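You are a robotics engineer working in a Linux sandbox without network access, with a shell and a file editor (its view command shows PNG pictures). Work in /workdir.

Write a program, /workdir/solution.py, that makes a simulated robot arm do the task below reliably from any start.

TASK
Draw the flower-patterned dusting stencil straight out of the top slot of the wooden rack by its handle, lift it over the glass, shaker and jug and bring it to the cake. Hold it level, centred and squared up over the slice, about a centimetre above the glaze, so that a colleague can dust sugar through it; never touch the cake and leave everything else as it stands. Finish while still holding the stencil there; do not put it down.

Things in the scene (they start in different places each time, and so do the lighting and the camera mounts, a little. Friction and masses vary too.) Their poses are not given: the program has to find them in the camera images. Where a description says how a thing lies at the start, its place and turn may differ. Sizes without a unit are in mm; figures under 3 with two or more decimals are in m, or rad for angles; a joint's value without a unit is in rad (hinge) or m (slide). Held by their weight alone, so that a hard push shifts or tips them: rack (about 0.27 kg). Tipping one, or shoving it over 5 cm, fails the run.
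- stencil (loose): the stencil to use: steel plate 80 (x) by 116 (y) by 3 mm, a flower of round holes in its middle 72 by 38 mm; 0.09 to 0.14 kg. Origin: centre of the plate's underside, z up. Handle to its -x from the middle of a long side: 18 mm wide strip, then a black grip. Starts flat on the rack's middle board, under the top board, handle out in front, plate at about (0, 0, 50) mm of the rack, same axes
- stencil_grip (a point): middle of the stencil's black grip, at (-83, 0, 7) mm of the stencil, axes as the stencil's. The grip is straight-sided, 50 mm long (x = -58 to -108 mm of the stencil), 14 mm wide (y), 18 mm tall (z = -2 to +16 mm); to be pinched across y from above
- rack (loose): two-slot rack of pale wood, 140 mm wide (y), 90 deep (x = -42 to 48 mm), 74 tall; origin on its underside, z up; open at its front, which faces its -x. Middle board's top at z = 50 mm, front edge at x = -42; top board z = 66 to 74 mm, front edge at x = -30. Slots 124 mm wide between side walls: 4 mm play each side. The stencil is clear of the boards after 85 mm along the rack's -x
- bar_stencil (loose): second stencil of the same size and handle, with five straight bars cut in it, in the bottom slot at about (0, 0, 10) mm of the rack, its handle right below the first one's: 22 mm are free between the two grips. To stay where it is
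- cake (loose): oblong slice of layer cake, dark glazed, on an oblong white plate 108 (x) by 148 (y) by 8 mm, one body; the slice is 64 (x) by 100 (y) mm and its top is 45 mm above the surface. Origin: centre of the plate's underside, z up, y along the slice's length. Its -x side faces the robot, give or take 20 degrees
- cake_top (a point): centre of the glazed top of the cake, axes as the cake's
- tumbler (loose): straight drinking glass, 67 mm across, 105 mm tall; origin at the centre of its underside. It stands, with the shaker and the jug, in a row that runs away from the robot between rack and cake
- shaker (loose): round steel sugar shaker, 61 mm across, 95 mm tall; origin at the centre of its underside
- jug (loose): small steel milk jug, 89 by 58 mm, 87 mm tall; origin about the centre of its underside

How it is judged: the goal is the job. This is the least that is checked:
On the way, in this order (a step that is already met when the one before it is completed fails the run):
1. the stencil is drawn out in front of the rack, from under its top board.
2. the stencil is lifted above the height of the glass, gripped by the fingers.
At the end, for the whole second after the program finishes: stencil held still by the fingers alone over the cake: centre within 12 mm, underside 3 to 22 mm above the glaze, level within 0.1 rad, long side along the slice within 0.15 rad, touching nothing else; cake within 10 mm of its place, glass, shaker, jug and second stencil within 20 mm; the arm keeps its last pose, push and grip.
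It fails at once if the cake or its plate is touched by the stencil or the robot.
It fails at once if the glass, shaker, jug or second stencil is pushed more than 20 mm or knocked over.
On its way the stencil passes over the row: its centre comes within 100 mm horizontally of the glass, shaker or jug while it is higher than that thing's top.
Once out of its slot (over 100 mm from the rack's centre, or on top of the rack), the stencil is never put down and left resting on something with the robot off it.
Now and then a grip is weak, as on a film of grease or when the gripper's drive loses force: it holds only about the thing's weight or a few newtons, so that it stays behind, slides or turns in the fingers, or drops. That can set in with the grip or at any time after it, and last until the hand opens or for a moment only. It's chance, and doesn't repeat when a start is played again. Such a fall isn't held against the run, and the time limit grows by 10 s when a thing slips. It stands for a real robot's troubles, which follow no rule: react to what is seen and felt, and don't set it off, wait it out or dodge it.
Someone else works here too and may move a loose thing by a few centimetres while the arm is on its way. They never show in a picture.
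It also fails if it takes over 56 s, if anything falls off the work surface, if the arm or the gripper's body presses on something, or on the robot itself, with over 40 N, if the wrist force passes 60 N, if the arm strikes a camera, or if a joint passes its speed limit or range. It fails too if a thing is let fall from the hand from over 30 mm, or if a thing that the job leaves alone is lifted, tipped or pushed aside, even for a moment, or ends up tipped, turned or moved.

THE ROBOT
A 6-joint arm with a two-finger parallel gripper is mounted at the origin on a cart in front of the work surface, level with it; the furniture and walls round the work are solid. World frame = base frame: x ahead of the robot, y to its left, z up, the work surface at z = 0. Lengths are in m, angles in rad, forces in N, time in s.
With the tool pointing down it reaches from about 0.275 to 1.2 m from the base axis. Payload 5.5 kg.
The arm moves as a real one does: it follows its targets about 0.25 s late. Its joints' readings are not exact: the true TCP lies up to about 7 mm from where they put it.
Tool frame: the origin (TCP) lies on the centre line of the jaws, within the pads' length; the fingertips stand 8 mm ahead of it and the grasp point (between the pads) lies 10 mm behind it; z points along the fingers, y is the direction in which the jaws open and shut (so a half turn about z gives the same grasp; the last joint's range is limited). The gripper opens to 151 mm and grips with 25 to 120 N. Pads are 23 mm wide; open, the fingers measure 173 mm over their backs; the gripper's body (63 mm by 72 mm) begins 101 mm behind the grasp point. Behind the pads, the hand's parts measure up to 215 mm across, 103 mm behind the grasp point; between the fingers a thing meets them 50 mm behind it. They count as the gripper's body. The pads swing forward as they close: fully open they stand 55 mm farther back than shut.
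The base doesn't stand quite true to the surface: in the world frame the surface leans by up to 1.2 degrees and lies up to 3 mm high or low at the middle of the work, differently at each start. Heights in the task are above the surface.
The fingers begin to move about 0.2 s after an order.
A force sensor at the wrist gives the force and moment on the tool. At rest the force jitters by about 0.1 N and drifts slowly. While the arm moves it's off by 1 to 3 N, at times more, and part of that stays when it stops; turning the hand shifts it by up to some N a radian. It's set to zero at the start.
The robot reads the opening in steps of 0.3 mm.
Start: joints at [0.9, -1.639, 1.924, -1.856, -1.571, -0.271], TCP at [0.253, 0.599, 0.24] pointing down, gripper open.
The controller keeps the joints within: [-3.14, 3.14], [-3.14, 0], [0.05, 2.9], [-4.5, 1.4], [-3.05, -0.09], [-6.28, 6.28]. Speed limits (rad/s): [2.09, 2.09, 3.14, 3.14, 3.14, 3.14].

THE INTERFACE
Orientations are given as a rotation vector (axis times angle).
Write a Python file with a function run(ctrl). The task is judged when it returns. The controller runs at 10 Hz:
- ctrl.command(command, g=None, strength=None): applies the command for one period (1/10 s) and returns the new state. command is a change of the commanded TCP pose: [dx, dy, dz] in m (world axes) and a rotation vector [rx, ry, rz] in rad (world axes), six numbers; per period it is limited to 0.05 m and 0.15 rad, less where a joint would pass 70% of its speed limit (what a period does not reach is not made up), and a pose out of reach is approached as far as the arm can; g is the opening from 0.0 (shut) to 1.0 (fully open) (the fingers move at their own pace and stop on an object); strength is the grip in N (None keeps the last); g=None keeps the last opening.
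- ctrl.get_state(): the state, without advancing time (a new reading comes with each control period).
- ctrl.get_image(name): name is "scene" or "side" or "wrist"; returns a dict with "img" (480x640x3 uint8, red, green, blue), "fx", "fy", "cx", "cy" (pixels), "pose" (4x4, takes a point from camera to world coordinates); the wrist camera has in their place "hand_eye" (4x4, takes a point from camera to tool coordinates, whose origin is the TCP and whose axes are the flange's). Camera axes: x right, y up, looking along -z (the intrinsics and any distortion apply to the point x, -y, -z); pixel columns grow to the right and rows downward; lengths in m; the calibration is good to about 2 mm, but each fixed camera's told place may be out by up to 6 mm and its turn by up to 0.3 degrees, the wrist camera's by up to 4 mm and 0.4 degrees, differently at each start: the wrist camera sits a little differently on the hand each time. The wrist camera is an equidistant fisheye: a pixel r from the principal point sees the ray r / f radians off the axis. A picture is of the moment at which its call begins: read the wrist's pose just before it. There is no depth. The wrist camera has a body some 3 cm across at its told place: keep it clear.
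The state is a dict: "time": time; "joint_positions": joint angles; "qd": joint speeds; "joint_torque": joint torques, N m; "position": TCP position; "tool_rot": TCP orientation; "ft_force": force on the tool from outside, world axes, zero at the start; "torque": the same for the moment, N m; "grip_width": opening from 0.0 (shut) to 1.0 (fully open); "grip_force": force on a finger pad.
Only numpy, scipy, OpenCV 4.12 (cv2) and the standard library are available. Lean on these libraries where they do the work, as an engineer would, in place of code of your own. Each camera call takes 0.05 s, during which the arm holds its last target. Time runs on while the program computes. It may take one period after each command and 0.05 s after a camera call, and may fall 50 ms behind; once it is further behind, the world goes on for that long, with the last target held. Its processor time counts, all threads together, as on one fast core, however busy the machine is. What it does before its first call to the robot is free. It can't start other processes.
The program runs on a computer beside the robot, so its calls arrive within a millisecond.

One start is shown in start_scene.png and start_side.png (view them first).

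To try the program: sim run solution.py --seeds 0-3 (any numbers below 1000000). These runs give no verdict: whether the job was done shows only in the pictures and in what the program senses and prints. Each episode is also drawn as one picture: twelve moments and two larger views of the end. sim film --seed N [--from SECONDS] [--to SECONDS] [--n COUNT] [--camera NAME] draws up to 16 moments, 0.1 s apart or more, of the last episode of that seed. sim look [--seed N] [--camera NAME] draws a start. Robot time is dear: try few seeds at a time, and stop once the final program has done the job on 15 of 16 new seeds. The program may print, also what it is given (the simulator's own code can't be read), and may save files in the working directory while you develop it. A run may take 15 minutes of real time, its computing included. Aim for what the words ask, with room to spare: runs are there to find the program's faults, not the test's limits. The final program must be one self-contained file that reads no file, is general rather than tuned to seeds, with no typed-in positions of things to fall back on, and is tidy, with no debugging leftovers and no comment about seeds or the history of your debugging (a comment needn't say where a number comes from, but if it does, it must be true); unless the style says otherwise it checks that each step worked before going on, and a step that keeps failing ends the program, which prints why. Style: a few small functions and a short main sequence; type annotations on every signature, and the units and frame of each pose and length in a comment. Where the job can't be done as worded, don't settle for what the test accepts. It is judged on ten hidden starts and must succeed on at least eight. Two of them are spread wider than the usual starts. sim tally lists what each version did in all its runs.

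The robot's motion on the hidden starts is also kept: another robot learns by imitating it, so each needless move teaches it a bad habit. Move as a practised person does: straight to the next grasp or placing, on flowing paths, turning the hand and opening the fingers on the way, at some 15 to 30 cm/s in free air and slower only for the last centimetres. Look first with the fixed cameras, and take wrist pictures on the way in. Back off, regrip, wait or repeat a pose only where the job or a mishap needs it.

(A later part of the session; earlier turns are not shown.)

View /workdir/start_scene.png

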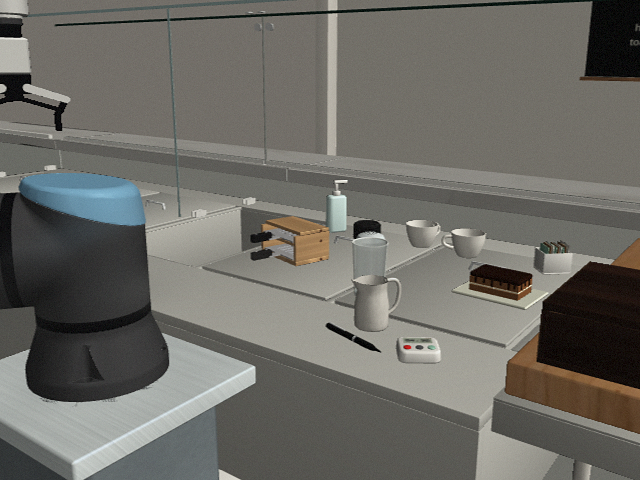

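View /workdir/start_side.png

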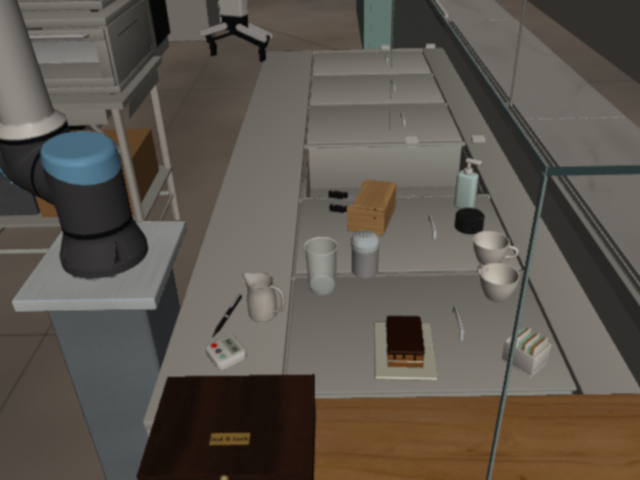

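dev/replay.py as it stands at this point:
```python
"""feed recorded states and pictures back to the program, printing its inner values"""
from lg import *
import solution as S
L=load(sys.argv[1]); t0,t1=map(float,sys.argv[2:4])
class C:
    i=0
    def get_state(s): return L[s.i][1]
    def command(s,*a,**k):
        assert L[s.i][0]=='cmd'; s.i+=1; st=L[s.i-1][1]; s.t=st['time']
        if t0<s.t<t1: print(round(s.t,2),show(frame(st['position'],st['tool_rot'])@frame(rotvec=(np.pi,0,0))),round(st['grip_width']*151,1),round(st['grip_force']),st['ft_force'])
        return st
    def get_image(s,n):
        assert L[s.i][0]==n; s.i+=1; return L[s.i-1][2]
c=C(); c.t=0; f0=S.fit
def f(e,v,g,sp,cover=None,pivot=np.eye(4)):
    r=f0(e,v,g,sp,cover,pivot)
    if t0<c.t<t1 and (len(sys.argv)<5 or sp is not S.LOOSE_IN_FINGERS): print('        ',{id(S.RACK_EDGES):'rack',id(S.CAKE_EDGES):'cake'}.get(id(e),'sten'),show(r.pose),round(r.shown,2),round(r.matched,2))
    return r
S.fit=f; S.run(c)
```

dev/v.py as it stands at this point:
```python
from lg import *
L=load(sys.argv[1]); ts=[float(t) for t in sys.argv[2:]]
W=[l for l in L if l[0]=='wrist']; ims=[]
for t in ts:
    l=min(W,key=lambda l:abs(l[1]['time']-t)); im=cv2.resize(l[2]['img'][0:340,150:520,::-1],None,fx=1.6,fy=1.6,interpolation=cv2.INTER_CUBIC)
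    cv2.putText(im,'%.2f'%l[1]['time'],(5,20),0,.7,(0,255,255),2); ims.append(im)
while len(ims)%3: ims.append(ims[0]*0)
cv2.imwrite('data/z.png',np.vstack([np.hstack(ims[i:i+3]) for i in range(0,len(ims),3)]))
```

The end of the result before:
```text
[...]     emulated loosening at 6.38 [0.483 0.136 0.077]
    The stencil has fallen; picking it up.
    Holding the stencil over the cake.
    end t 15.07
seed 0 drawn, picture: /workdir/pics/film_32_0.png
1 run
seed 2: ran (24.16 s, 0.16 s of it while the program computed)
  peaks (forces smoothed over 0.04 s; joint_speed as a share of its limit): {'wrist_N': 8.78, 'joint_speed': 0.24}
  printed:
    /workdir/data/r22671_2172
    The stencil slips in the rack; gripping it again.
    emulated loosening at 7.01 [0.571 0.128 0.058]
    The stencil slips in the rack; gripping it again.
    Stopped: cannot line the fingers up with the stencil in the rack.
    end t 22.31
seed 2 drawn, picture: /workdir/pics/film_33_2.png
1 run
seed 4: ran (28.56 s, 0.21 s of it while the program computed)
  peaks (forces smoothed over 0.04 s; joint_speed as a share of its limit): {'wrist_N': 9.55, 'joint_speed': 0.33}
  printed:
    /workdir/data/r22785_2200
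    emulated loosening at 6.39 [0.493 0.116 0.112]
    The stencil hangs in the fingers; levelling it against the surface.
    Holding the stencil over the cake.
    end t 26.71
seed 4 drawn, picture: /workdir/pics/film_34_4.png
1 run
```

```bash
cd /workdir; python3 dev/replay.py data/r22671_2172 4.2 9.0 | awk '!/sten/ || ++n<400' | cut -c1-110 | head -120; python3 dev/v.py data/r22671_2172 4.6 5.1 5.4 6.9 7.3 7.6 8 8.5 12;  sim film --seed 4 --from 6.2 --to 22 --n 16 --camera side; sim film --seed 0 --from 6.2 --to 12 --n 12 --camera side
```

View /workdir/data/z.png

```text
4.26 [582.6 125.1  54.7   0.2  -0.  -16.7] 39.9 0 [ 0.23 -0.47  0.45]
4.41 [582.7 125.2  54.6   0.3  -0.1 -16.7] 33.5 0 [ 0.23 -0.39  0.44]
4.56 [582.8 125.2  54.6   0.3  -0.1 -16.7] 10.9 61 [-2.22  0.17  9.51]
         sten [657.6 102.4  57.9   0.2  -0.9 -16.6] 0.3 0.28
4.71 [583.  125.3  55.2   0.3  -0.1 -16.7] 8.4 103 [ 2.37 -1.23  3.97]
         sten [658.  102.4  59.3   0.2  -1.5 -16.6] 0.3 0.28
4.86 [576.9 127.   57.1   0.2  -0.1 -16.7] 12.9 19 [ 1.38 -0.57 -0.43]
         sten [653.2 103.4  58.8   0.1   0.  -16.7] 0.32 0.21
The stencil slips in the rack; gripping it again.
5.01 [567.7 129.8  58.8   0.2  -0.1 -16.7] 13.1 14 [-1.08 -0.2  -0.57]
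5.16 [567.4 129.8  57.4   0.1  -0.1 -16.7] 13.1 14 [-1.4  -0.17  0.35]
5.31 [573.2 128.   55.8   0.1  -0.1 -16.7] 13.1 14 [-0.84  0.39 -0.48]
5.46 [577.7 126.6  55.    0.1  -0.  -16.7] 13.1 14 [-1.45  0.01  0.99]
5.61 [579.8 126.   54.7   0.1  -0.1 -16.7] 13.1 14 [-1.48  0.31  1.29]
5.76 [580.6 125.8  54.6   0.1  -0.1 -16.7] 13.1 14 [-1.19 -0.03  1.5 ]
5.91 [580.9 125.6  54.6   0.1  -0.1 -16.7] 19.6 0 [-0.27 -0.33  0.44]
6.06 [581.  125.6  54.6   0.1  -0.1 -16.7] 39.9 0 [-0.45 -0.31  0.48]
         sten [629.7 110.4  56.6   0.1  -0.1 -16.5] 0.46 0.1
         sten [629.7 110.3  56.6   0.1  -0.1 -16.6] 0.46 0.1
         sten [629.8 110.4  56.6   0.1  -0.1 -16.5] 0.46 0.11
         sten [637.  107.8  56.6   0.1  -0.1 -18.8] 0.38 0.06
         sten [643.  106.2  56.6   0.1  -0.1 -17.4] 0.35 0.05
         sten [643.1 106.2  56.6   0.1  -0.1 -17.5] 0.35 0.06
         sten [654.7 102.8  56.6   0.1  -0.1 -16.6] 0.32 0.29
         sten [654.7 102.8  56.6   0.1  -0.1 -16.6] 0.32 0.29
         sten [654.7 102.8  56.6   0.1  -0.1 -16.6] 0.32 0.29
         sten [661.5 101.6  56.6   0.1  -0.1 -17.6] 0.14 0.05
         sten [662.  101.8  56.6   0.1  -0.1 -16.9] 0.14 0.05
6.21 [581.1 125.6  54.6   0.1  -0.1 -16.7] 39.9 0 [-0.39 -0.13  0.32]
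         rack [658.  102.5   6.5   0.2  -0.1 -16.7] 1.0 0.97
         sten [654.8 102.8  56.7   0.2  -0.  -16.6] 0.32 0.29
         sten [654.8 102.8  56.7   0.2  -0.  -16.6] 0.32 0.29
         sten [654.8 102.8  56.7   0.2  -0.  -16.6] 0.32 0.29
         sten [654.9 102.8  57.5   0.2  -0.5 -16.6] 0.32 0.29
6.36 [580.6 125.4  54.6   0.1  -0.1 -16.7] 39.9 0 [-0.32 -0.29  0.04]
6.51 [580.3 125.2  54.6   0.1  -0.1 -16.6] 33.5 0 [-0.32 -0.37  0.07]
6.66 [580.3 125.2  54.6   0.1  -0.1 -16.6] 10.9 60 [-3.39 -0.26  8.79]
         sten [655.  102.3  57.9   0.2  -0.8 -16.6] 0.32 0.29
6.81 [580.4 125.3  55.3   0.2  -0.1 -16.6] 8.1 103 [ 2.51 -0.68  3.32]
         sten [655.2 102.5  58.3   0.3  -0.9 -16.6] 0.32 0.29
6.96 [574.2 127.   57.    0.2  -0.  -16.7] 8.1 103 [ 0.7  -0.21 -0.87]
         sten [648.7 104.1  59.    0.3  -0.4 -16.7] 0.34 0.32
7.11 [564.2 130.1  59.    0.2  -0.  -16.7] 8.1 103 [ 0.85 -0.22 -0.31]
         sten [638.6 107.2  60.5   0.3  -0.2 -16.8] 0.38 0.36
7.26 [552.3 133.7  59.9   0.2  -0.  -16.7] 14.5 0 [-0.09 -0.33  0.32]
         sten [626.8 110.7  62.2   0.3  -0.2 -16.8] 0.52 0.49
The stencil slips in the rack; gripping it again.
7.41 [540.7 137.4  60.2   0.2  -0.1 -16.7] 20.1 0 [-1.39 -0.28  0.12]
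7.56 [539.7 137.6  58.    0.2  -0.1 -16.7] 20.1 0 [-0.84 -0.11  0.15]
7.71 [547.1 135.3  56.    0.2  -0.  -16.6] 13.7 0 [-0.79 -0.54 -0.88]
7.86 [558.1 131.9  55.3   0.2  -0.  -16.6] 0.0 0 [-1.45 -0.7   0.06]
8.01 [568.6 128.7  55.    0.2  -0.1 -16.6] 0.0 0 [ 0.24 -0.35  0.76]
8.16 [575.  126.7  54.8   0.2  -0.1 -16.6] 0.0 0 [ 0.01 -0.61  0.34]
8.31 [577.8 125.8  54.7   0.2  -0.  -16.6] 0.0 0 [-0.28  0.08 -0.42]
8.46 [578.9 125.5  54.7   0.2  -0.  -16.6] -0.0 0 [ 0.31 -0.31 -0.25]
8.61 [579.3 125.4  54.7   0.2  -0.  -16.6] 6.4 0 [-0.04 -0.48 -0.35]
8.76 [579.4 125.3  54.7   0.2  -0.  -16.6] 30.5 0 [-0.12 -0.35 -0.2 ]
         sten [622.8 111.8  56.7   0.2  -0.  -16.8] 0.57 0.08
         sten [627.  110.7  56.7   0.2  -0.  -16.9] 0.48 0.08
         sten [627.9 106.1  56.7   0.2  -0.1 -15.1] 0.46 0.11
         sten [635.4 104.5  56.7   0.2  -0.  -16.9] 0.41 0.03
         sten [637.6 106.9  56.7   0.2  -0.  -17.2] 0.38 0.04
         sten [646.3 102.3  56.7   0.2  -0.  -16.1] 0.34 0.02
         sten [650.2 101.   56.7   0.2  -0.  -15.9] 0.33 0.15
         sten [651.8 104.   56.7   0.2  -0.  -17. ] 0.33 0.16
         sten [657.5 106.   56.7   0.2  -0.  -16.7] 0.31 0.17
         sten [654.8  97.1  56.7   0.2  -0.  -16.6] 0.31 0.18
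         sten [655.2  97.1  56.7   0.2  -0.  -16.3] 0.3 0.17
8.91 [579.4 125.3  54.7   0.2  -0.1 -16.6] 39.9 0 [-0.13 -0.36 -0.19]
         rack [657.9 102.5   6.6   0.2  -0.1 -16.8] 1.0 0.7
         rack [648.7 107.7  10.3  -0.   -0.  -27.4] 1.0 0.09
Stopped: cannot line the fingers up with the stencil in the rack.
picture: /workdir/pics/part_0_4.png
picture: /workdir/pics/part_1_0.png
```

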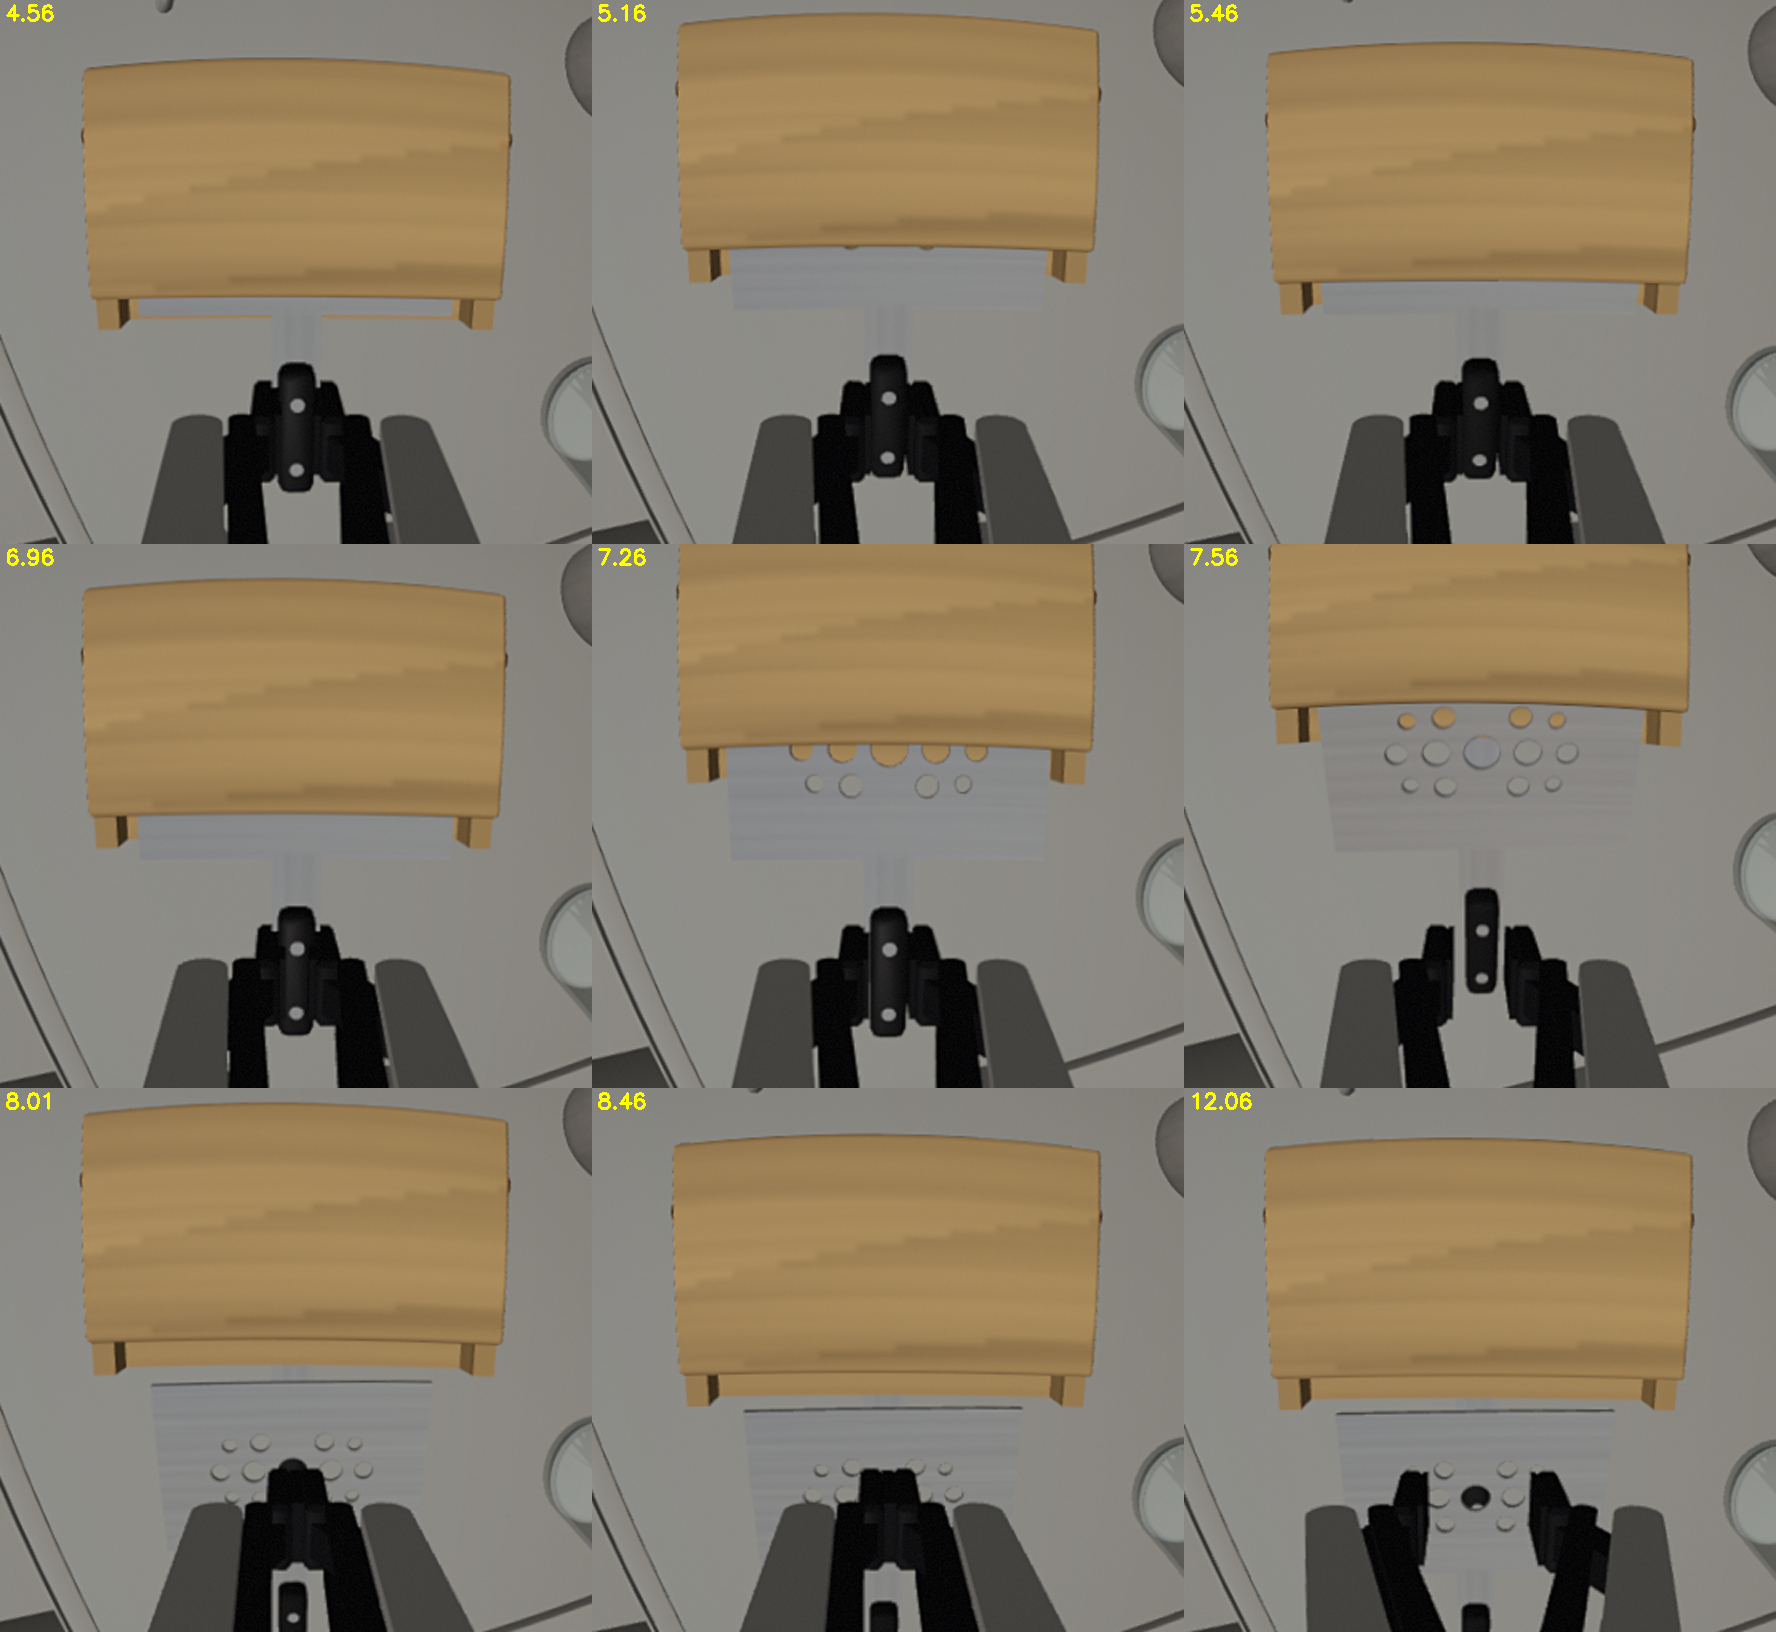

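View /workdir/pics/part_0_4.png

View /workdir/pics/part_1_0.png

```bash
cd /workdir; python3 dev/replay.py data/r22785_2200 6.2 23 x | grep -v cake| cut -c1-110 | awk '/sten /{if(p)next;p=1;printf " |%s\n",$0;next}{if(!p)print "";p=0;printf "%s",$0}' | tr -s ' '; echo; python3 dev/replay.py data/r22606_2153 6.2 12 x | grep -v cake| cut -c1-110 | awk '/sten /{l=$0;next}{print " |" l; l=""; printf "%s",$0}' | tr -s ' '
```

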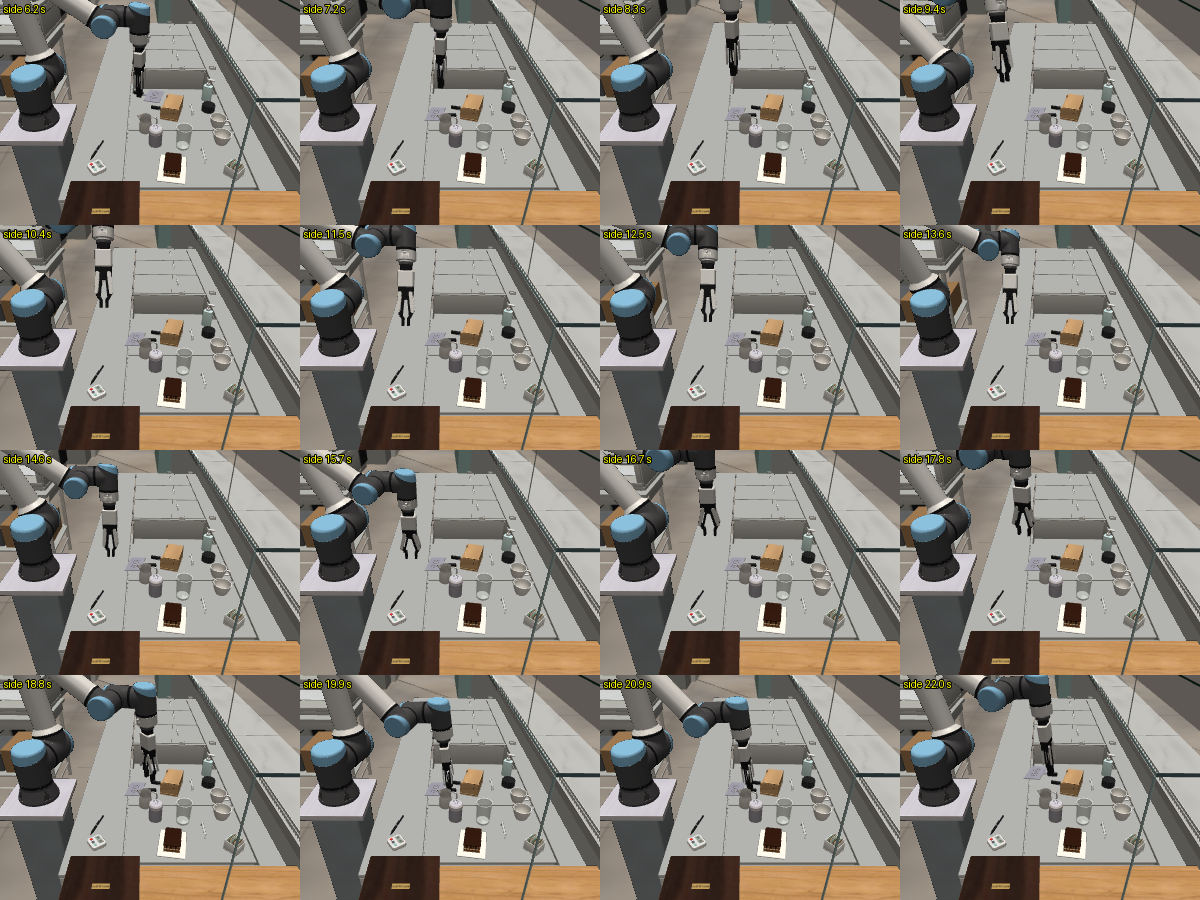

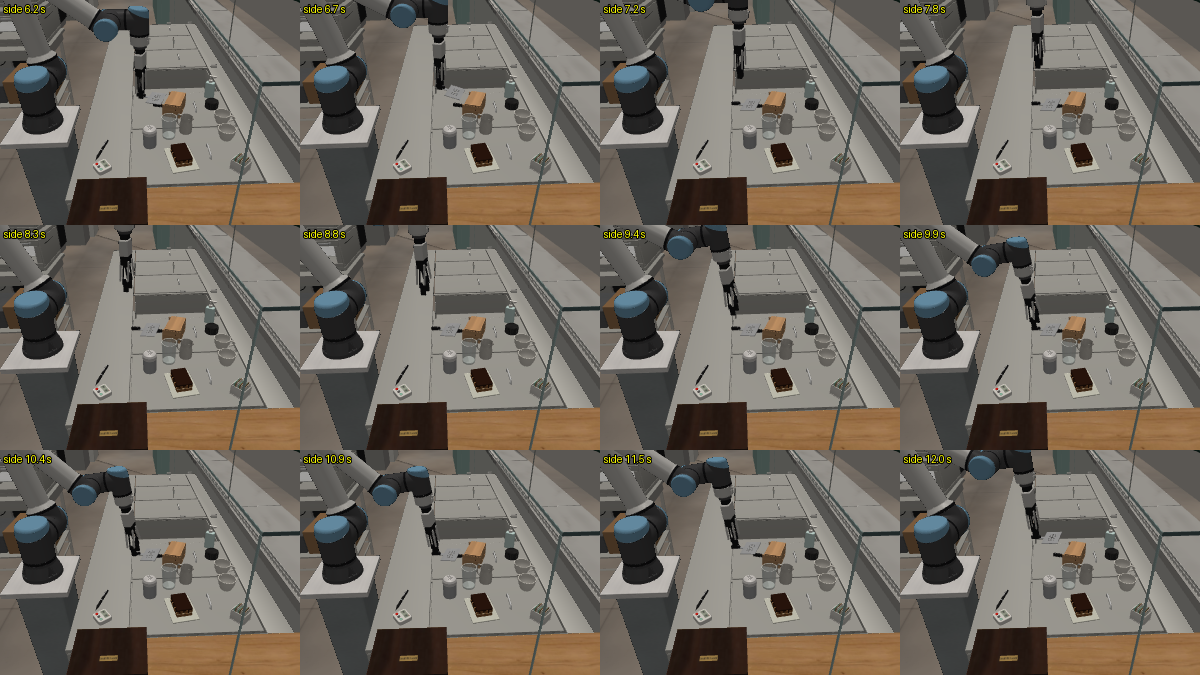

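```text

6.34 [492.6 117.7 105.9 -0.1 0.2 -16.7] 8.7 103 [-0.63 1.26 -1.6 ] | sten [567.2 95. 108.1 -0.2 -0.3 -16.4] 1.0 0.98
6.49 [493. 111.7 124.3 -0.1 0.2 -15.5] 8.7 103 [ 0.06 2.24 -1.18] | sten [568. 90.5 126.1 -0.2 -0.1 -15.3] 1.0 0.97
6.64 [494.9 96.2 138.2 -0. 0.3 -13.5] 13.7 21 [0.23 1.84 0.15] | sten [570.5 78. 139.7 -0.1 0.5 -13. ] 1.0 0.98
6.79 [498.1 71.3 147.6 0. 0.3 -11.5] 14.2 21 [-0.15 -0.13 -3.02] | sten [574.5 55.5 142.6 -0.1 5.1 -10.9] 1.0 0.14
6.94 [499.5 56.4 153. 0.1 0.3 -10.4] 14.0 0 [1.15 0.62 0.14] | sten [529.8 50.3 96.2 -0.5 68.6 -10.5] 1.0 0.09
7.09 [499.9 50.7 163.3 0.1 0.3 -10. ] 14.0 0 [ 0.21 -0.17 -1.8 ] | sten [528.9 44.8 103. -0.6 71.1 -10.2] 1.0 0.08
7.24 [500.3 48.8 183. 0.1 0.3 -9.9] 14.0 0 [-0.01 0.28 -0.6 ] | sten [530.2 43.1 124.8 -0.5 69.6 -9.9] 1.0 0.07
7.39 [500.7 48.1 205.7 0.1 0.3 -9.8] 14.0 0 [0.46 0.07 0.06] | sten [532.5 42. 145.1 -0.5 69.6 -9.9] 1.0 0.11
7.54 [500.6 47.9 225.8 0.1 0.3 -9.8] 14.0 0 [0.91 0.62 0.6 ] | sten [533.1 41.8 167.7 -0.4 68. -9.7] 1.0 0.08
7.69 [500.5 47.9 240.7 0.1 0.3 -9.8] 14.0 0 [0.71 0.82 1.21] | sten [529.6 42.5 181.8 -0.4 70.5 -9.8] 1.0 0.11
The stencil hangs in the fingers; levelling it against the surface.
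7.91 [499.9 47.7 250.1 0.1 0.2 -9.9] 14.0 0 [1.63 1.7 0.14]
8.06 [494.4 44.7 252. -0.2 -0.1 -11. ] 14.0 0 [ 2.38 0.77 -0.02]
8.21 [480.8 37.1 252.8 -0.9 -0.9 -13.9] 14.0 0 [ 2.78 0.08 -0.07]
8.36 [461.2 26.3 253.3 -1.9 -2.4 -18.2] 14.0 0 [ 0.85 2.04 -0.07]
8.51 [438.9 14. 253.5 -3. -4.1 -23.3] 14.0 0 [-1.7 0.95 -1.09]
8.66 [415.8 1.3 253.6 -3.9 -6. -28.7] 14.0 0 [1.73 0.01 0.29]
8.81 [394.2 -10.5 253.5 -4.6 -8.1 -34.2] 14.0 0 [1.1 0.78 0.2 ]
8.96 [375.6 -20.6 253.3 -5.2 -10.2 -39.7] 14.0 0 [2.18 1.23 0.23]
9.11 [360.5 -28.7 253. -5.5 -12.4 -45.2] 14.0 0 [ 0.39 -0.35 1.47]
9.26 [349.4 -34.7 252.7 -5.7 -14.6 -50.8] 14.0 0 [ 0.72 -0.43 -0.03]
9.41 [343.4 -37.9 252.5 -5.6 -16.7 -56.4] 14.0 0 [0.48 1.36 0.16]
9.56 [340.9 -39.3 252.5 -5.3 -18.9 -62.1] 14.0 0 [ 0.86 -0.07 0.72]
9.71 [340. -39.8 252.4 -4.7 -21. -67.9] 14.0 0 [0.6 0.47 1.08]
9.86 [339.7 -40. 252.4 -4. -23. -73.5] 14.0 0 [0.1 0.18 0.67]
10.01 [339.7 -40. 252.5 -3.1 -24.7 -78.5] 14.0 0 [0.5 0.36 0.15]
10.16 [339.7 -40. 252.6 -2.2 -26.1 -82.9] 14.0 0 [0.29 0.58 0.02]
10.31 [339.9 -40. 252.2 -1.3 -27.2 -86.5] 14.0 0 [0.74 0.38 0.74]
10.46 [340.3 -40. 244.6 -0.6 -28. -89.2] 14.0 0 [0.42 0.47 1.34]
10.61 [340.6 -40. 226.5 -0.3 -28.4 -90.7] 14.0 0 [0.15 0.5 0.27]
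10.76 [340.7 -40. 204.1 -0.1 -28.5 -91.3] 14.0 0 [ 0.48 -0.32 -0.9 ]
10.91 [340.5 -40. 183.3 -0. -28.6 -91.5] 14.0 0 [ 0.02 0.62 -0.21]
11.06 [340.4 -40. 167.2 -0. -28.6 -91.6] 14.0 0 [ 0.51 1.74 -0.09]
11.21 [340.1 -40. 158.1 -0. -28.6 -91.6] 14.0 0 [ 0.3 0.52 -0.22]
11.36 [340. -39.7 154.3 -0. -28.6 -91.7] 14.0 0 [ 0.08 0.2 -0.07]
11.51 [340.1 -35.2 152.8 -0. -28.6 -91.7] 14.0 0 [ 1.27 0.72 -0.51]
11.66 [340.5 -27.6 151.8 -0. -28.6 -91.7] 14.0 0 [ 1.48 1.01 -0.34]
11.81 [340.8 -18.5 150.6 0. -28.6 -91.7] 14.0 0 [1.09 0.36 0.51]
11.96 [341.1 -8.8 148.8 0. -28.6 -91.7] 14.0 0 [0.76 0.04 0.94]
12.11 [341.4 1.1 146.4 0. -28.6 -91.7] 14.0 0 [ 1.03 -0.01 -0.29]
12.26 [341.7 11. 143.5 -0. -28.6 -91.7] 14.0 0 [ 1. 1.49 -0.02]
12.41 [342. 20.8 139.9 0. -28.6 -91.7] 14.0 0 [ 0.62 0.26 -0.21]
12.56 [342.3 30.4 135.7 -0. -28.6 -91.7] 14.0 0 [ 0.53 0.29 -0.24]
12.71 [342.6 39.8 131. 0. -28.6 -91.7] 14.0 0 [0.7 0.48 0.04]
12.86 [342.8 48.6 125.6 0. -28.6 -91.7] 14.0 0 [0.55 0.88 0.02]
13.01 [343. 56.9 119.7 -0. -28.6 -91.7] 14.0 0 [1.19 0.56 0.76]
13.16 [343.2 64.7 113.4 -0. -28.6 -91.7] 14.0 0 [ 1.18 0.08 -0.68]
13.31 [343.4 71.9 106.6 -0. -28.6 -91.7] 14.0 0 [0.5 1.1 0.81]
13.46 [343.6 78.6 99.3 -0. -28.6 -91.7] 14.0 0 [0.95 0.63 0.3 ]
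13.61 [343.8 84.7 91.6 -0. -28.6 -91.7] 14.0 0 [ 0.85 1.68 -0.75]
13.76 [343.8 90.1 83.5 -0. -27.5 -91.7] 14.0 0 [-0.16 0.21 -0.41]
13.91 [343.7 94.9 74.9 -0.1 -25.5 -91.7] 14.0 0 [ 0.83 1.37 -0.49]
14.06 [343.7 98.9 66.2 -0.1 -22.9 -91.7] 14.0 0 [0.88 1.75 0.01]
14.21 [343.6 102.3 57.2 -0.1 -19.9 -91.7] 14.0 0 [0.94 0.77 0.42]
14.36 [343.5 105.1 48. -0.2 -16.6 -91.7] 14.0 0 [0.35 0.68 0.29]
14.51 [343.4 107.1 38.7 -0.2 -13.1 -91.7] 14.0 0 [ 1.07 -0.02 1.62]
14.66 [343.3 108.4 29.5 -0.3 -9.5 -91.7] 14.0 0 [1.24 0.9 0.53]
14.81 [343.5 109.2 22.6 -0.2 -6.2 -91.7] 14.0 0 [ 0.54 -0.62 0.38]
14.96 [343.6 109.5 19.1 -0.2 -3.3 -91.7] 14.0 0 [ 0.58 0.13 -0.25]
15.11 [344. 109.7 17.8 -0.1 -1.5 -91.7] 14.0 0 [ 0.58 0.02 -0.25]
15.26 [344.2 109.8 17.5 -0. -0.6 -91.7] 14.0 0 [1.05 0.04 0.14]
15.41 [344.4 109.9 17.4 -0. -0.2 -91.7] 14.0 0 [0.7 0.29 0.14]
15.56 [344.4 109.9 17.3 -0. -0.1 -91.7] 20.4 0 [0.71 0.27 0.1 ]
15.71 [344.4 109.9 17.3 -0. -0. -91.7] 39.9 0 [0.68 0.34 0.25] | sten [342.1 32. 1.6 0. 0. -91.7] 1.0 0.0
15.86 [344.3 110. 17.8 -0. -0. -91.7] 39.9 0 [ 0.82 0.01 -0.64]
16.01 [344.3 109.9 25.6 -0. 0. -91.7] 39.9 0 [ 0.38 -0.36 -2.29]
16.16 [344.9 109.8 45.3 -0. 0. -91.7] 39.9 0 [ 0.37 0.5 -1.7 ]
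16.31 [345.8 109.7 74.9 -0. -0. -91.7] 39.9 0 [ 0.83 -0.28 -1.41]
16.46 [346.1 109.6 106.8 0. -0. -91.7] 39.9 0 [0.69 0.27 0.04]
16.61 [345.9 109.7 136.1 0. -0. -91.7] 39.9 0 [ 2.45 -2.14 -0.5 ]
16.76 [345.5 109.7 160.6 0. -0. -91.7] 39.9 0 [ 1.47 0.65 -0.11]
16.91 [345.2 109.8 179.6 0. -0. -91.7] 39.9 0 [0.55 0.45 1.13]
17.06 [344.8 109.9 191.3 0. -0. -91.7] 39.9 0 [0.97 1.11 0.52] | sten [342.1 32. 1.6 0. 0. -91.7] 1.0 0.0
17.21 [345.1 109.8 196.5 0. -0. -91.8] 39.9 0 [0.02 0.75 1.55] | sten [470.8 50.3 9.8 -2.5 8.1 166.2] 1.0 0.89
17.36 [350.7 107.6 192.9 0.1 0.1 -93. ] 39.9 0 [-0.38 1.49 1.2 ] | sten [470.9 50.3 9.8 -2.7 8. 166.2] 1.0 0.88
17.51 [365.4 102. 185.6 0.2 0.3 -96. ] 39.9 0 [-0.5 2.21 0.42] | sten [471.1 50.3 9.8 -2.6 8.1 166.2] 1.0 0.88
17.66 [ 389.9 92.7 178.3 0.4 0.7 -100.7] 39.9 0 [ 1.51 -0.1 -0.07] | sten [471.2 50.2 9.9 -2.3 8.2 166.2] 1.0 0.85
17.81 [ 418.9 81.4 171.2 0.6 1.2 -106.2] 39.9 0 [ 0.26 -0.04 2.07] | sten [471.2 50.1 9.8 -2.6 6.5 166.2] 1.0 0.86
17.96 [ 447.5 70.2 164.4 0.8 1.8 -112.1] 39.9 0 [ 0.93 1.52 -0.9 ] | sten [471.5 50.1 9.1 -2.6 6.3 166.2] 1.0 0.82
18.11 [ 473.4 59.9 159.5 0.8 2.3 -118. ] 39.9 0 [2.67 0.43 0.3 ] | sten [471.7 50.2 8.5 -3.6 5.4 166.1] 1.0 0.86
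18.26 [ 495.8 51. 156.6 0.8 2.7 -124. ] 39.9 0 [ 0.69 -0.59 -1.7 ] | sten [471.6 50.2 8.1 -3.4 5.7 166.1] 1.0 0.85
18.41 [ 514.7 43.6 149.7 0.7 3.2 -130. ] 39.9 0 [-1.01 -0.57 2.59] | sten [471.7 50.3 7.2 -2.8 4.5 166.1] 1.0 0.85
18.56 [ 529.5 37.7 133. 0.5 3.6 -136. ] 39.9 0 [-1.04 0.82 1.47] | sten [471.8 50.1 7.9 -3. 5.7 166. ] 1.0 0.86
18.71 [ 539.4 33.9 108.5 0.2 3.9 -142. ] 39.9 0 [1.66 0.26 0.39] | sten [471.7 50.1 7.8 -2.8 6.1 166.1] 1.0 0.85
18.86 [ 544. 32. 83.6 -0.1 4.2 -148. ] 39.9 0 [-0.04 -0.55 -0.45] | sten [471.8 50. 7.8 -2.8 6.1 166.1] 1.0 0.86
19.01 [ 545.4 31.4 62.9 -0.4 4.5 -154.1] 39.9 0 [ 1.66 0.34 -0.1 ] | sten [471.8 49.9 8.9 -1.9 7.9 166.2] 1.0 0.83
19.16 [ 545.8 31.2 47.5 -0.7 4.9 -160.1] 39.9 0 [ 2.04 0.43 -0.77] | sten [471.8 50. 8.8 -1.8 7.8 166.2] 1.0 0.82
19.31 [ 545.7 31.3 37.8 -0.8 5.3 -166.1] 39.9 0 [ 1.84 -0.88 -0.25] | sten [472.1 49.9 8.7 -2.1 7.4 166.2] 1.0 0.84
19.46 [ 545.4 31.4 33. -1. 5.8 -172. ] 39.9 0 [-0.07 1.08 -0.49] | sten [472.2 49.9 8.8 -2.1 7.4 166.2] 1.0 0.86
19.61 [ 545.5 31.4 30.9 -1.2 6.3 -177.6] 39.9 0 [0.48 0.22 0.32] | sten [472.2 49.9 9. -1.9 7.8 166.2] 1.0 0.86
19.76 [545.7 31.4 30.2 -1.4 6.7 177.5] 39.9 0 [ 0.11 0.27 -0.76] | sten [472.2 49.9 9.1 -1.6 8.3 166.2] 1.0 0.88
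19.91 [545.7 31.4 30.2 -1.6 7.1 173.5] 39.9 0 [ 1.01 -0.13 0.49] | sten [472.3 50. 9.2 -1.4 8.4 166.2] 1.0 0.86
20.06 [545.7 31.5 30.7 -1.6 7.5 170.3] 39.9 0 [ 1.31 -0.33 0.17] | sten [472.4 50. 9.1 -1.6 8.2 166.2] 1.0 0.85
20.21 [545.6 31.6 31.1 -1.5 8. 168. ] 39.9 0 [0.77 0.46 0.46] | sten [472.4 49.9 9.1 -1.5 8.2 166.2] 1.0 0.83
20.36 [545.7 31.7 31.2 -1.5 8.1 166.9] 39.9 0 [ 0.72 -0.01 0.41] | sten [472.5 50. 9.2 -1.5 8.2 166.2] 1.0 0.84
20.51 [545.8 31.6 31.2 -1.5 8.2 166.4] 39.9 0 [0.96 0.41 0.28]
20.66 [545.8 31.6 31.1 -1.5 8.2 166.3] 33.5 0 [0.9 0.32 0.14]
20.81 [545.9 31.6 31.2 -1.5 8.2 166.2] 10.3 37 [-0.55 -0.55 7.25]
20.96 [546.4 31.5 31.7 -1.5 8.2 166.2] 5.9 86 [-1.3 0.73 9.3 ]
21.11 [546.2 31.5 32. -1.5 8.2 166.2] 5.9 85 [1.01 0.24 0.37] | sten [473. 50.2 9.2 -1.4 8.3 166.2] 1.0 0.9
21.26 [545.6 31.6 39.2 -1.5 8.1 166.2] 5.9 85 [-0.05 0.89 -2.71] | sten [472.4 50.3 16.2 -1.3 8.1 166.4] 1.0 0.89
21.41 [546.1 31.5 58.5 -1.5 8.1 166.2] 5.9 85 [ 1.3 0.19 -2.22] | sten [472.9 50.2 35.6 -1.3 8. 166.4] 1.0 0.88
21.56 [546.6 31.4 83.7 -1.5 8.1 166.2] 5.9 85 [-0.53 0.8 -0.53] | sten [473.4 50. 60.7 -1.3 8.1 166.4] 1.0 0.88
21.71 [546.6 30.9 107.1 -1.5 8.2 166.1] 5.9 85 [ 0.46 0.56 -0.5 ] | sten [473.5 49.7 84.1 -1.3 8. 166.3] 1.0 0.88
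21.86 [546.6 24.9 125.7 -1.6 8.1 164.9] 5.9 85 [-0.78 2.44 -1.61] | sten [473.8 45.2 102.7 -1.4 7.9 165.1] 1.0 0.89
22.01 [546.8 9.2 139.3 -1.8 8.1 161.8] 5.9 85 [1.26 2.94 0.47] | sten [475.3 33.5 116.5 -1.6 7.9 162. ] 1.0 0.9
22.16 [547.6 -17.2 148.2 -2.1 8. 157.1] 5.9 85 [ 1.66 2.2 -0.9 ] | sten [478.3 13. 125.5 -1.8 7.8 157.3] 1.0 0.9
22.31 [548.5 -51. 152.4 -2.5 7.8 151.5] 5.9 85 [ 2.4 0.99 -2.73] | sten [482.4 -14.1 129.9 -2.2 7.7 151.7] 1.0 0.89
22.46 [549.3 -88.1 154.1 -2.8 7.7 145.6] 5.9 85 [ 0.63 3.32 -1.11] | sten [487.4 -44.6 131.8 -2.5 7.4 145.8] 1.0 0.9
22.61 [ 550.1 -126.4 154.7 -3.2 7.4 139.6] 5.9 85 [ 2.19 1.28 -2.19] | sten [493.1 -76.5 132.7 -2.9 7.2 139.8] 1.0 0.88
22.76 [ 550.7 -163.8 155. -3.5 7.2 133.6] 5.9 85 [-1.58 0.41 1.49] | sten [ 499.2 -108.1 133.3 -3.2 7. 133.8] 1.0 0.89
22.91 [ 551.1 -198.6 155.1 -3.8 6.9 127.5] 5.9 85 [ 1.74 -0.71 -1.04] | sten [ 505.7 -137.7 133.8 -3.4 6.6 127.8] 1.0 0.89

 |
6.33 [484.3 136.3 72.1 0.3 0. -19.5] 7.8 104 [-0.75 -0.74 -1.92] | sten [558. 109.8 73.5 0.4 0.1 -19.3] 1.0 0.95
6.47 [483.1 136.8 90.1 0.3 0. -19.5] 7.8 104 [-0.47 -0.34 -1.56] | sten [556.8 110.3 91.6 0.4 0.1 -19.3] 1.0 0.82
6.62 [482.9 136.5 110.5 0.3 0. -19.5] 13.4 13 [-0.44 0.39 -0.8 ] | sten [556.5 110.2 112.7 0.5 0.2 -19.2] 1.0 0.96
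6.78 [483.7 131.3 127.8 0.3 -0. -18.4] 14.0 0 [-0.74 -1.98 -0.79] | sten [558.1 105.5 130.4 0.5 0. -18.5] 1.0 0.15
6.92 [484.1 127.6 142.7 0.3 -0. -17.7] 14.0 0 [-0.74 -0.22 -0.24] | sten [558. 103.6 138.5 0.4 4.7 -17.5] 1.0 0.15
7.08 [484.4 126.1 163. 0.3 -0. -17.4] 14.0 0 [ 0.19 -0.42 -0.07] | sten [557.5 103. 153.6 0.4 8.4 -17.1] 1.0 0.15
7.22 [484.7 125.6 187.5 0.3 -0. -17.3] 7.8 0 [ 0.54 -0.13 -0.54] | sten [562.9 101.2 188.5 0.4 1. -17. ] 1.0 0.15
7.38 [484.8 125.4 211. 0.3 -0. -17.2] 0.0 0 [ 0.83 -0.26 -0.05] | sten [557.9 102.2 221.7 0.4 -5.4 -17. ] 1.0 0.11
The stencil has fallen; picking it up. | sten [558.8 104.2 25.9 6.6 0.7 -19.1] 1.0 0.23
7.53 [484.7 125.4 230.1 0.3 -0. -17.2] 0.0 0 [0.69 0.25 0.66] | sten [560.4 101.6 41.2 12.3 3.8 -22.6] 1.0 0.27
7.67 [484.1 125.6 239.8 0.3 -0. -17.2] 6.4 0 [ 0.53 -0.4 0.05] |
7.83 [477.9 127.4 243.1 0.3 -0. -17.2] 30.5 0 [ 1.83 -0.39 -0.37] |
7.97 [463.3 132. 244.2 0.3 -0. -17.2] 39.9 0 [ 0.24 -0.99 -0.31] |
8.12 [445. 137.7 244.7 0.3 -0. -17.2] 39.9 0 [-0.29 -0.34 0.38] |
8.28 [427.8 143. 244.8 0.3 -0. -17.2] 39.9 0 [ 0.46 -0.41 -0.08] |
8.43 [413.9 147.3 244.7 0.3 -0. -17.2] 39.9 0 [-0.28 -0.7 0.37] | sten [530.8 114. 28. 2.5 -7.6 -19.7] 1.0 0.98
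8.57 [405.4 150. 244.2 0.3 -0.1 -17.2] 39.9 0 [ 0.12 -0.41 0.25] | sten [530.8 113.9 27.6 5.8 -7.7 -19.6] 1.0 0.97
8.72 [405.3 150.5 236.3 0.6 -1.2 -17.6] 39.9 0 [0.46 0.23 2.23] | sten [530.7 114. 28. 3.4 -8.2 -19.7] 1.0 0.98
8.88 [415.1 148.8 217.7 1.8 -3.1 -18.1] 39.9 0 [-0.83 -0.5 -0.57] | sten [530.8 113.9 27.6 4.4 -8.2 -19.6] 1.0 0.98
9.03 [429.3 145.8 193.2 2.7 -5.2 -18.8] 39.9 0 [-0.36 -0.9 1.87] | sten [530.8 113.7 27.6 5.1 -8.4 -19.7] 1.0 0.98
9.18 [442.4 143. 165.4 3.6 -6.8 -19.2] 39.9 0 [ 0.19 -0.67 0.46] | sten [530.9 113.6 27.3 3.9 -8.3 -19.7] 1.0 0.98
9.32 [451.1 140.9 136.2 4.3 -7.7 -19.5] 39.9 0 [ 1.01 -0.6 0.33] | sten [531. 113.4 27.1 3.3 -8.3 -19.6] 1.0 0.98
9.47 [455.2 139.8 106.9 4.3 -8.1 -19.6] 39.9 0 [ 0.43 -1.56 0.69] | sten [531.1 113.3 26.9 3.9 -8. -19.6] 1.0 0.98
9.62 [456.6 139.4 81. 3.9 -8.2 -19.6] 39.9 0 [ 2.07 -0.37 0.34] | sten [531.2 113.1 26.8 4.3 -8. -19.7] 1.0 0.98
9.78 [456.9 139.2 60.7 3.8 -8.1 -19.6] 39.9 0 [ 0.32 -0.24 -0.42] | sten [531.3 113. 26.7 4.2 -8.2 -19.6] 1.0 0.98
9.93 [457. 139. 45.7 4. -8.1 -19.7] 39.9 0 [ 0.13 -0.2 -0.42] | sten [531.4 112.9 26.8 4.1 -8.1 -19.6] 1.0 0.98
10.07 [456.8 138.9 35.1 4.1 -8.1 -19.6] 39.9 0 [ 0.24 0.37 -0.71] | sten [531.5 112.8 26.6 3.9 -8.1 -19.6] 1.0 0.98
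10.22 [456.8 138.7 29.8 4.1 -8.1 -19.6] 39.9 0 [-0.26 -0.18 -0.19] | sten [531.5 112.8 26.6 3.8 -8.1 -19.6] 1.0 0.98
10.38 [456.9 138.7 27.7 4. -8.1 -19.6] 39.9 0 [ 0.39 -0.76 -0.05] | sten [531.5 112.8 26.7 3.8 -8. -19.6] 1.0 0.98
10.53 [457. 138.6 26.9 3.9 -8.1 -19.6] 39.9 0 [ 0.31 -0.41 0.08] |
10.68 [457. 138.6 26.6 3.9 -8.1 -19.6] 33.5 0 [ 0.41 -0.41 0.19] |
10.82 [457.1 138.6 26.7 3.9 -8.1 -19.6] 10.6 43 [-9.62 0.09 22.57] |
10.97 [458.2 138.5 27.5 3.9 -8.2 -19.6] 6.1 92 [-0.12 0.57 12.42] |
11.12 [457.9 138.5 27.8 3.9 -8.2 -19.6] 6.1 91 [ 0.56 -0.75 0.28] | sten [532.5 112.5 26.7 3.7 -8. -19.5] 1.0 0.98
11.28 [456.8 138.5 34.6 3.8 -8. -19.6] 6.1 91 [-0.74 -0.49 -2.33] | sten [531.4 112.5 33.3 3.7 -7.9 -19.5] 1.0 0.98
11.43 [457.3 138.5 53.8 3.8 -8. -19.6] 6.1 91 [ 0.43 -2.08 -4.47] | sten [531.9 112.5 52.4 3.7 -7.8 -19.5] 1.0 0.98
11.57 [457.9 138.5 79.4 3.8 -8.1 -19.6] 6.1 91 [ 0.55 -0.46 -1.33] | sten [532.5 112.4 78. 3.7 -7.9 -19.5] 1.0 0.98
11.72 [458.1 138. 103.6 3.8 -8.1 -19.5] 6.1 91 [ 0.39 -0.62 0.11] | sten [532.6 112.1 102.2 3.7 -8. -19.4] 1.0 0.98
11.88 [459.2 132.1 123. 3.6 -7.8 -18.3] 6.1 91 [-1.15 -0.17 -1.47]
```

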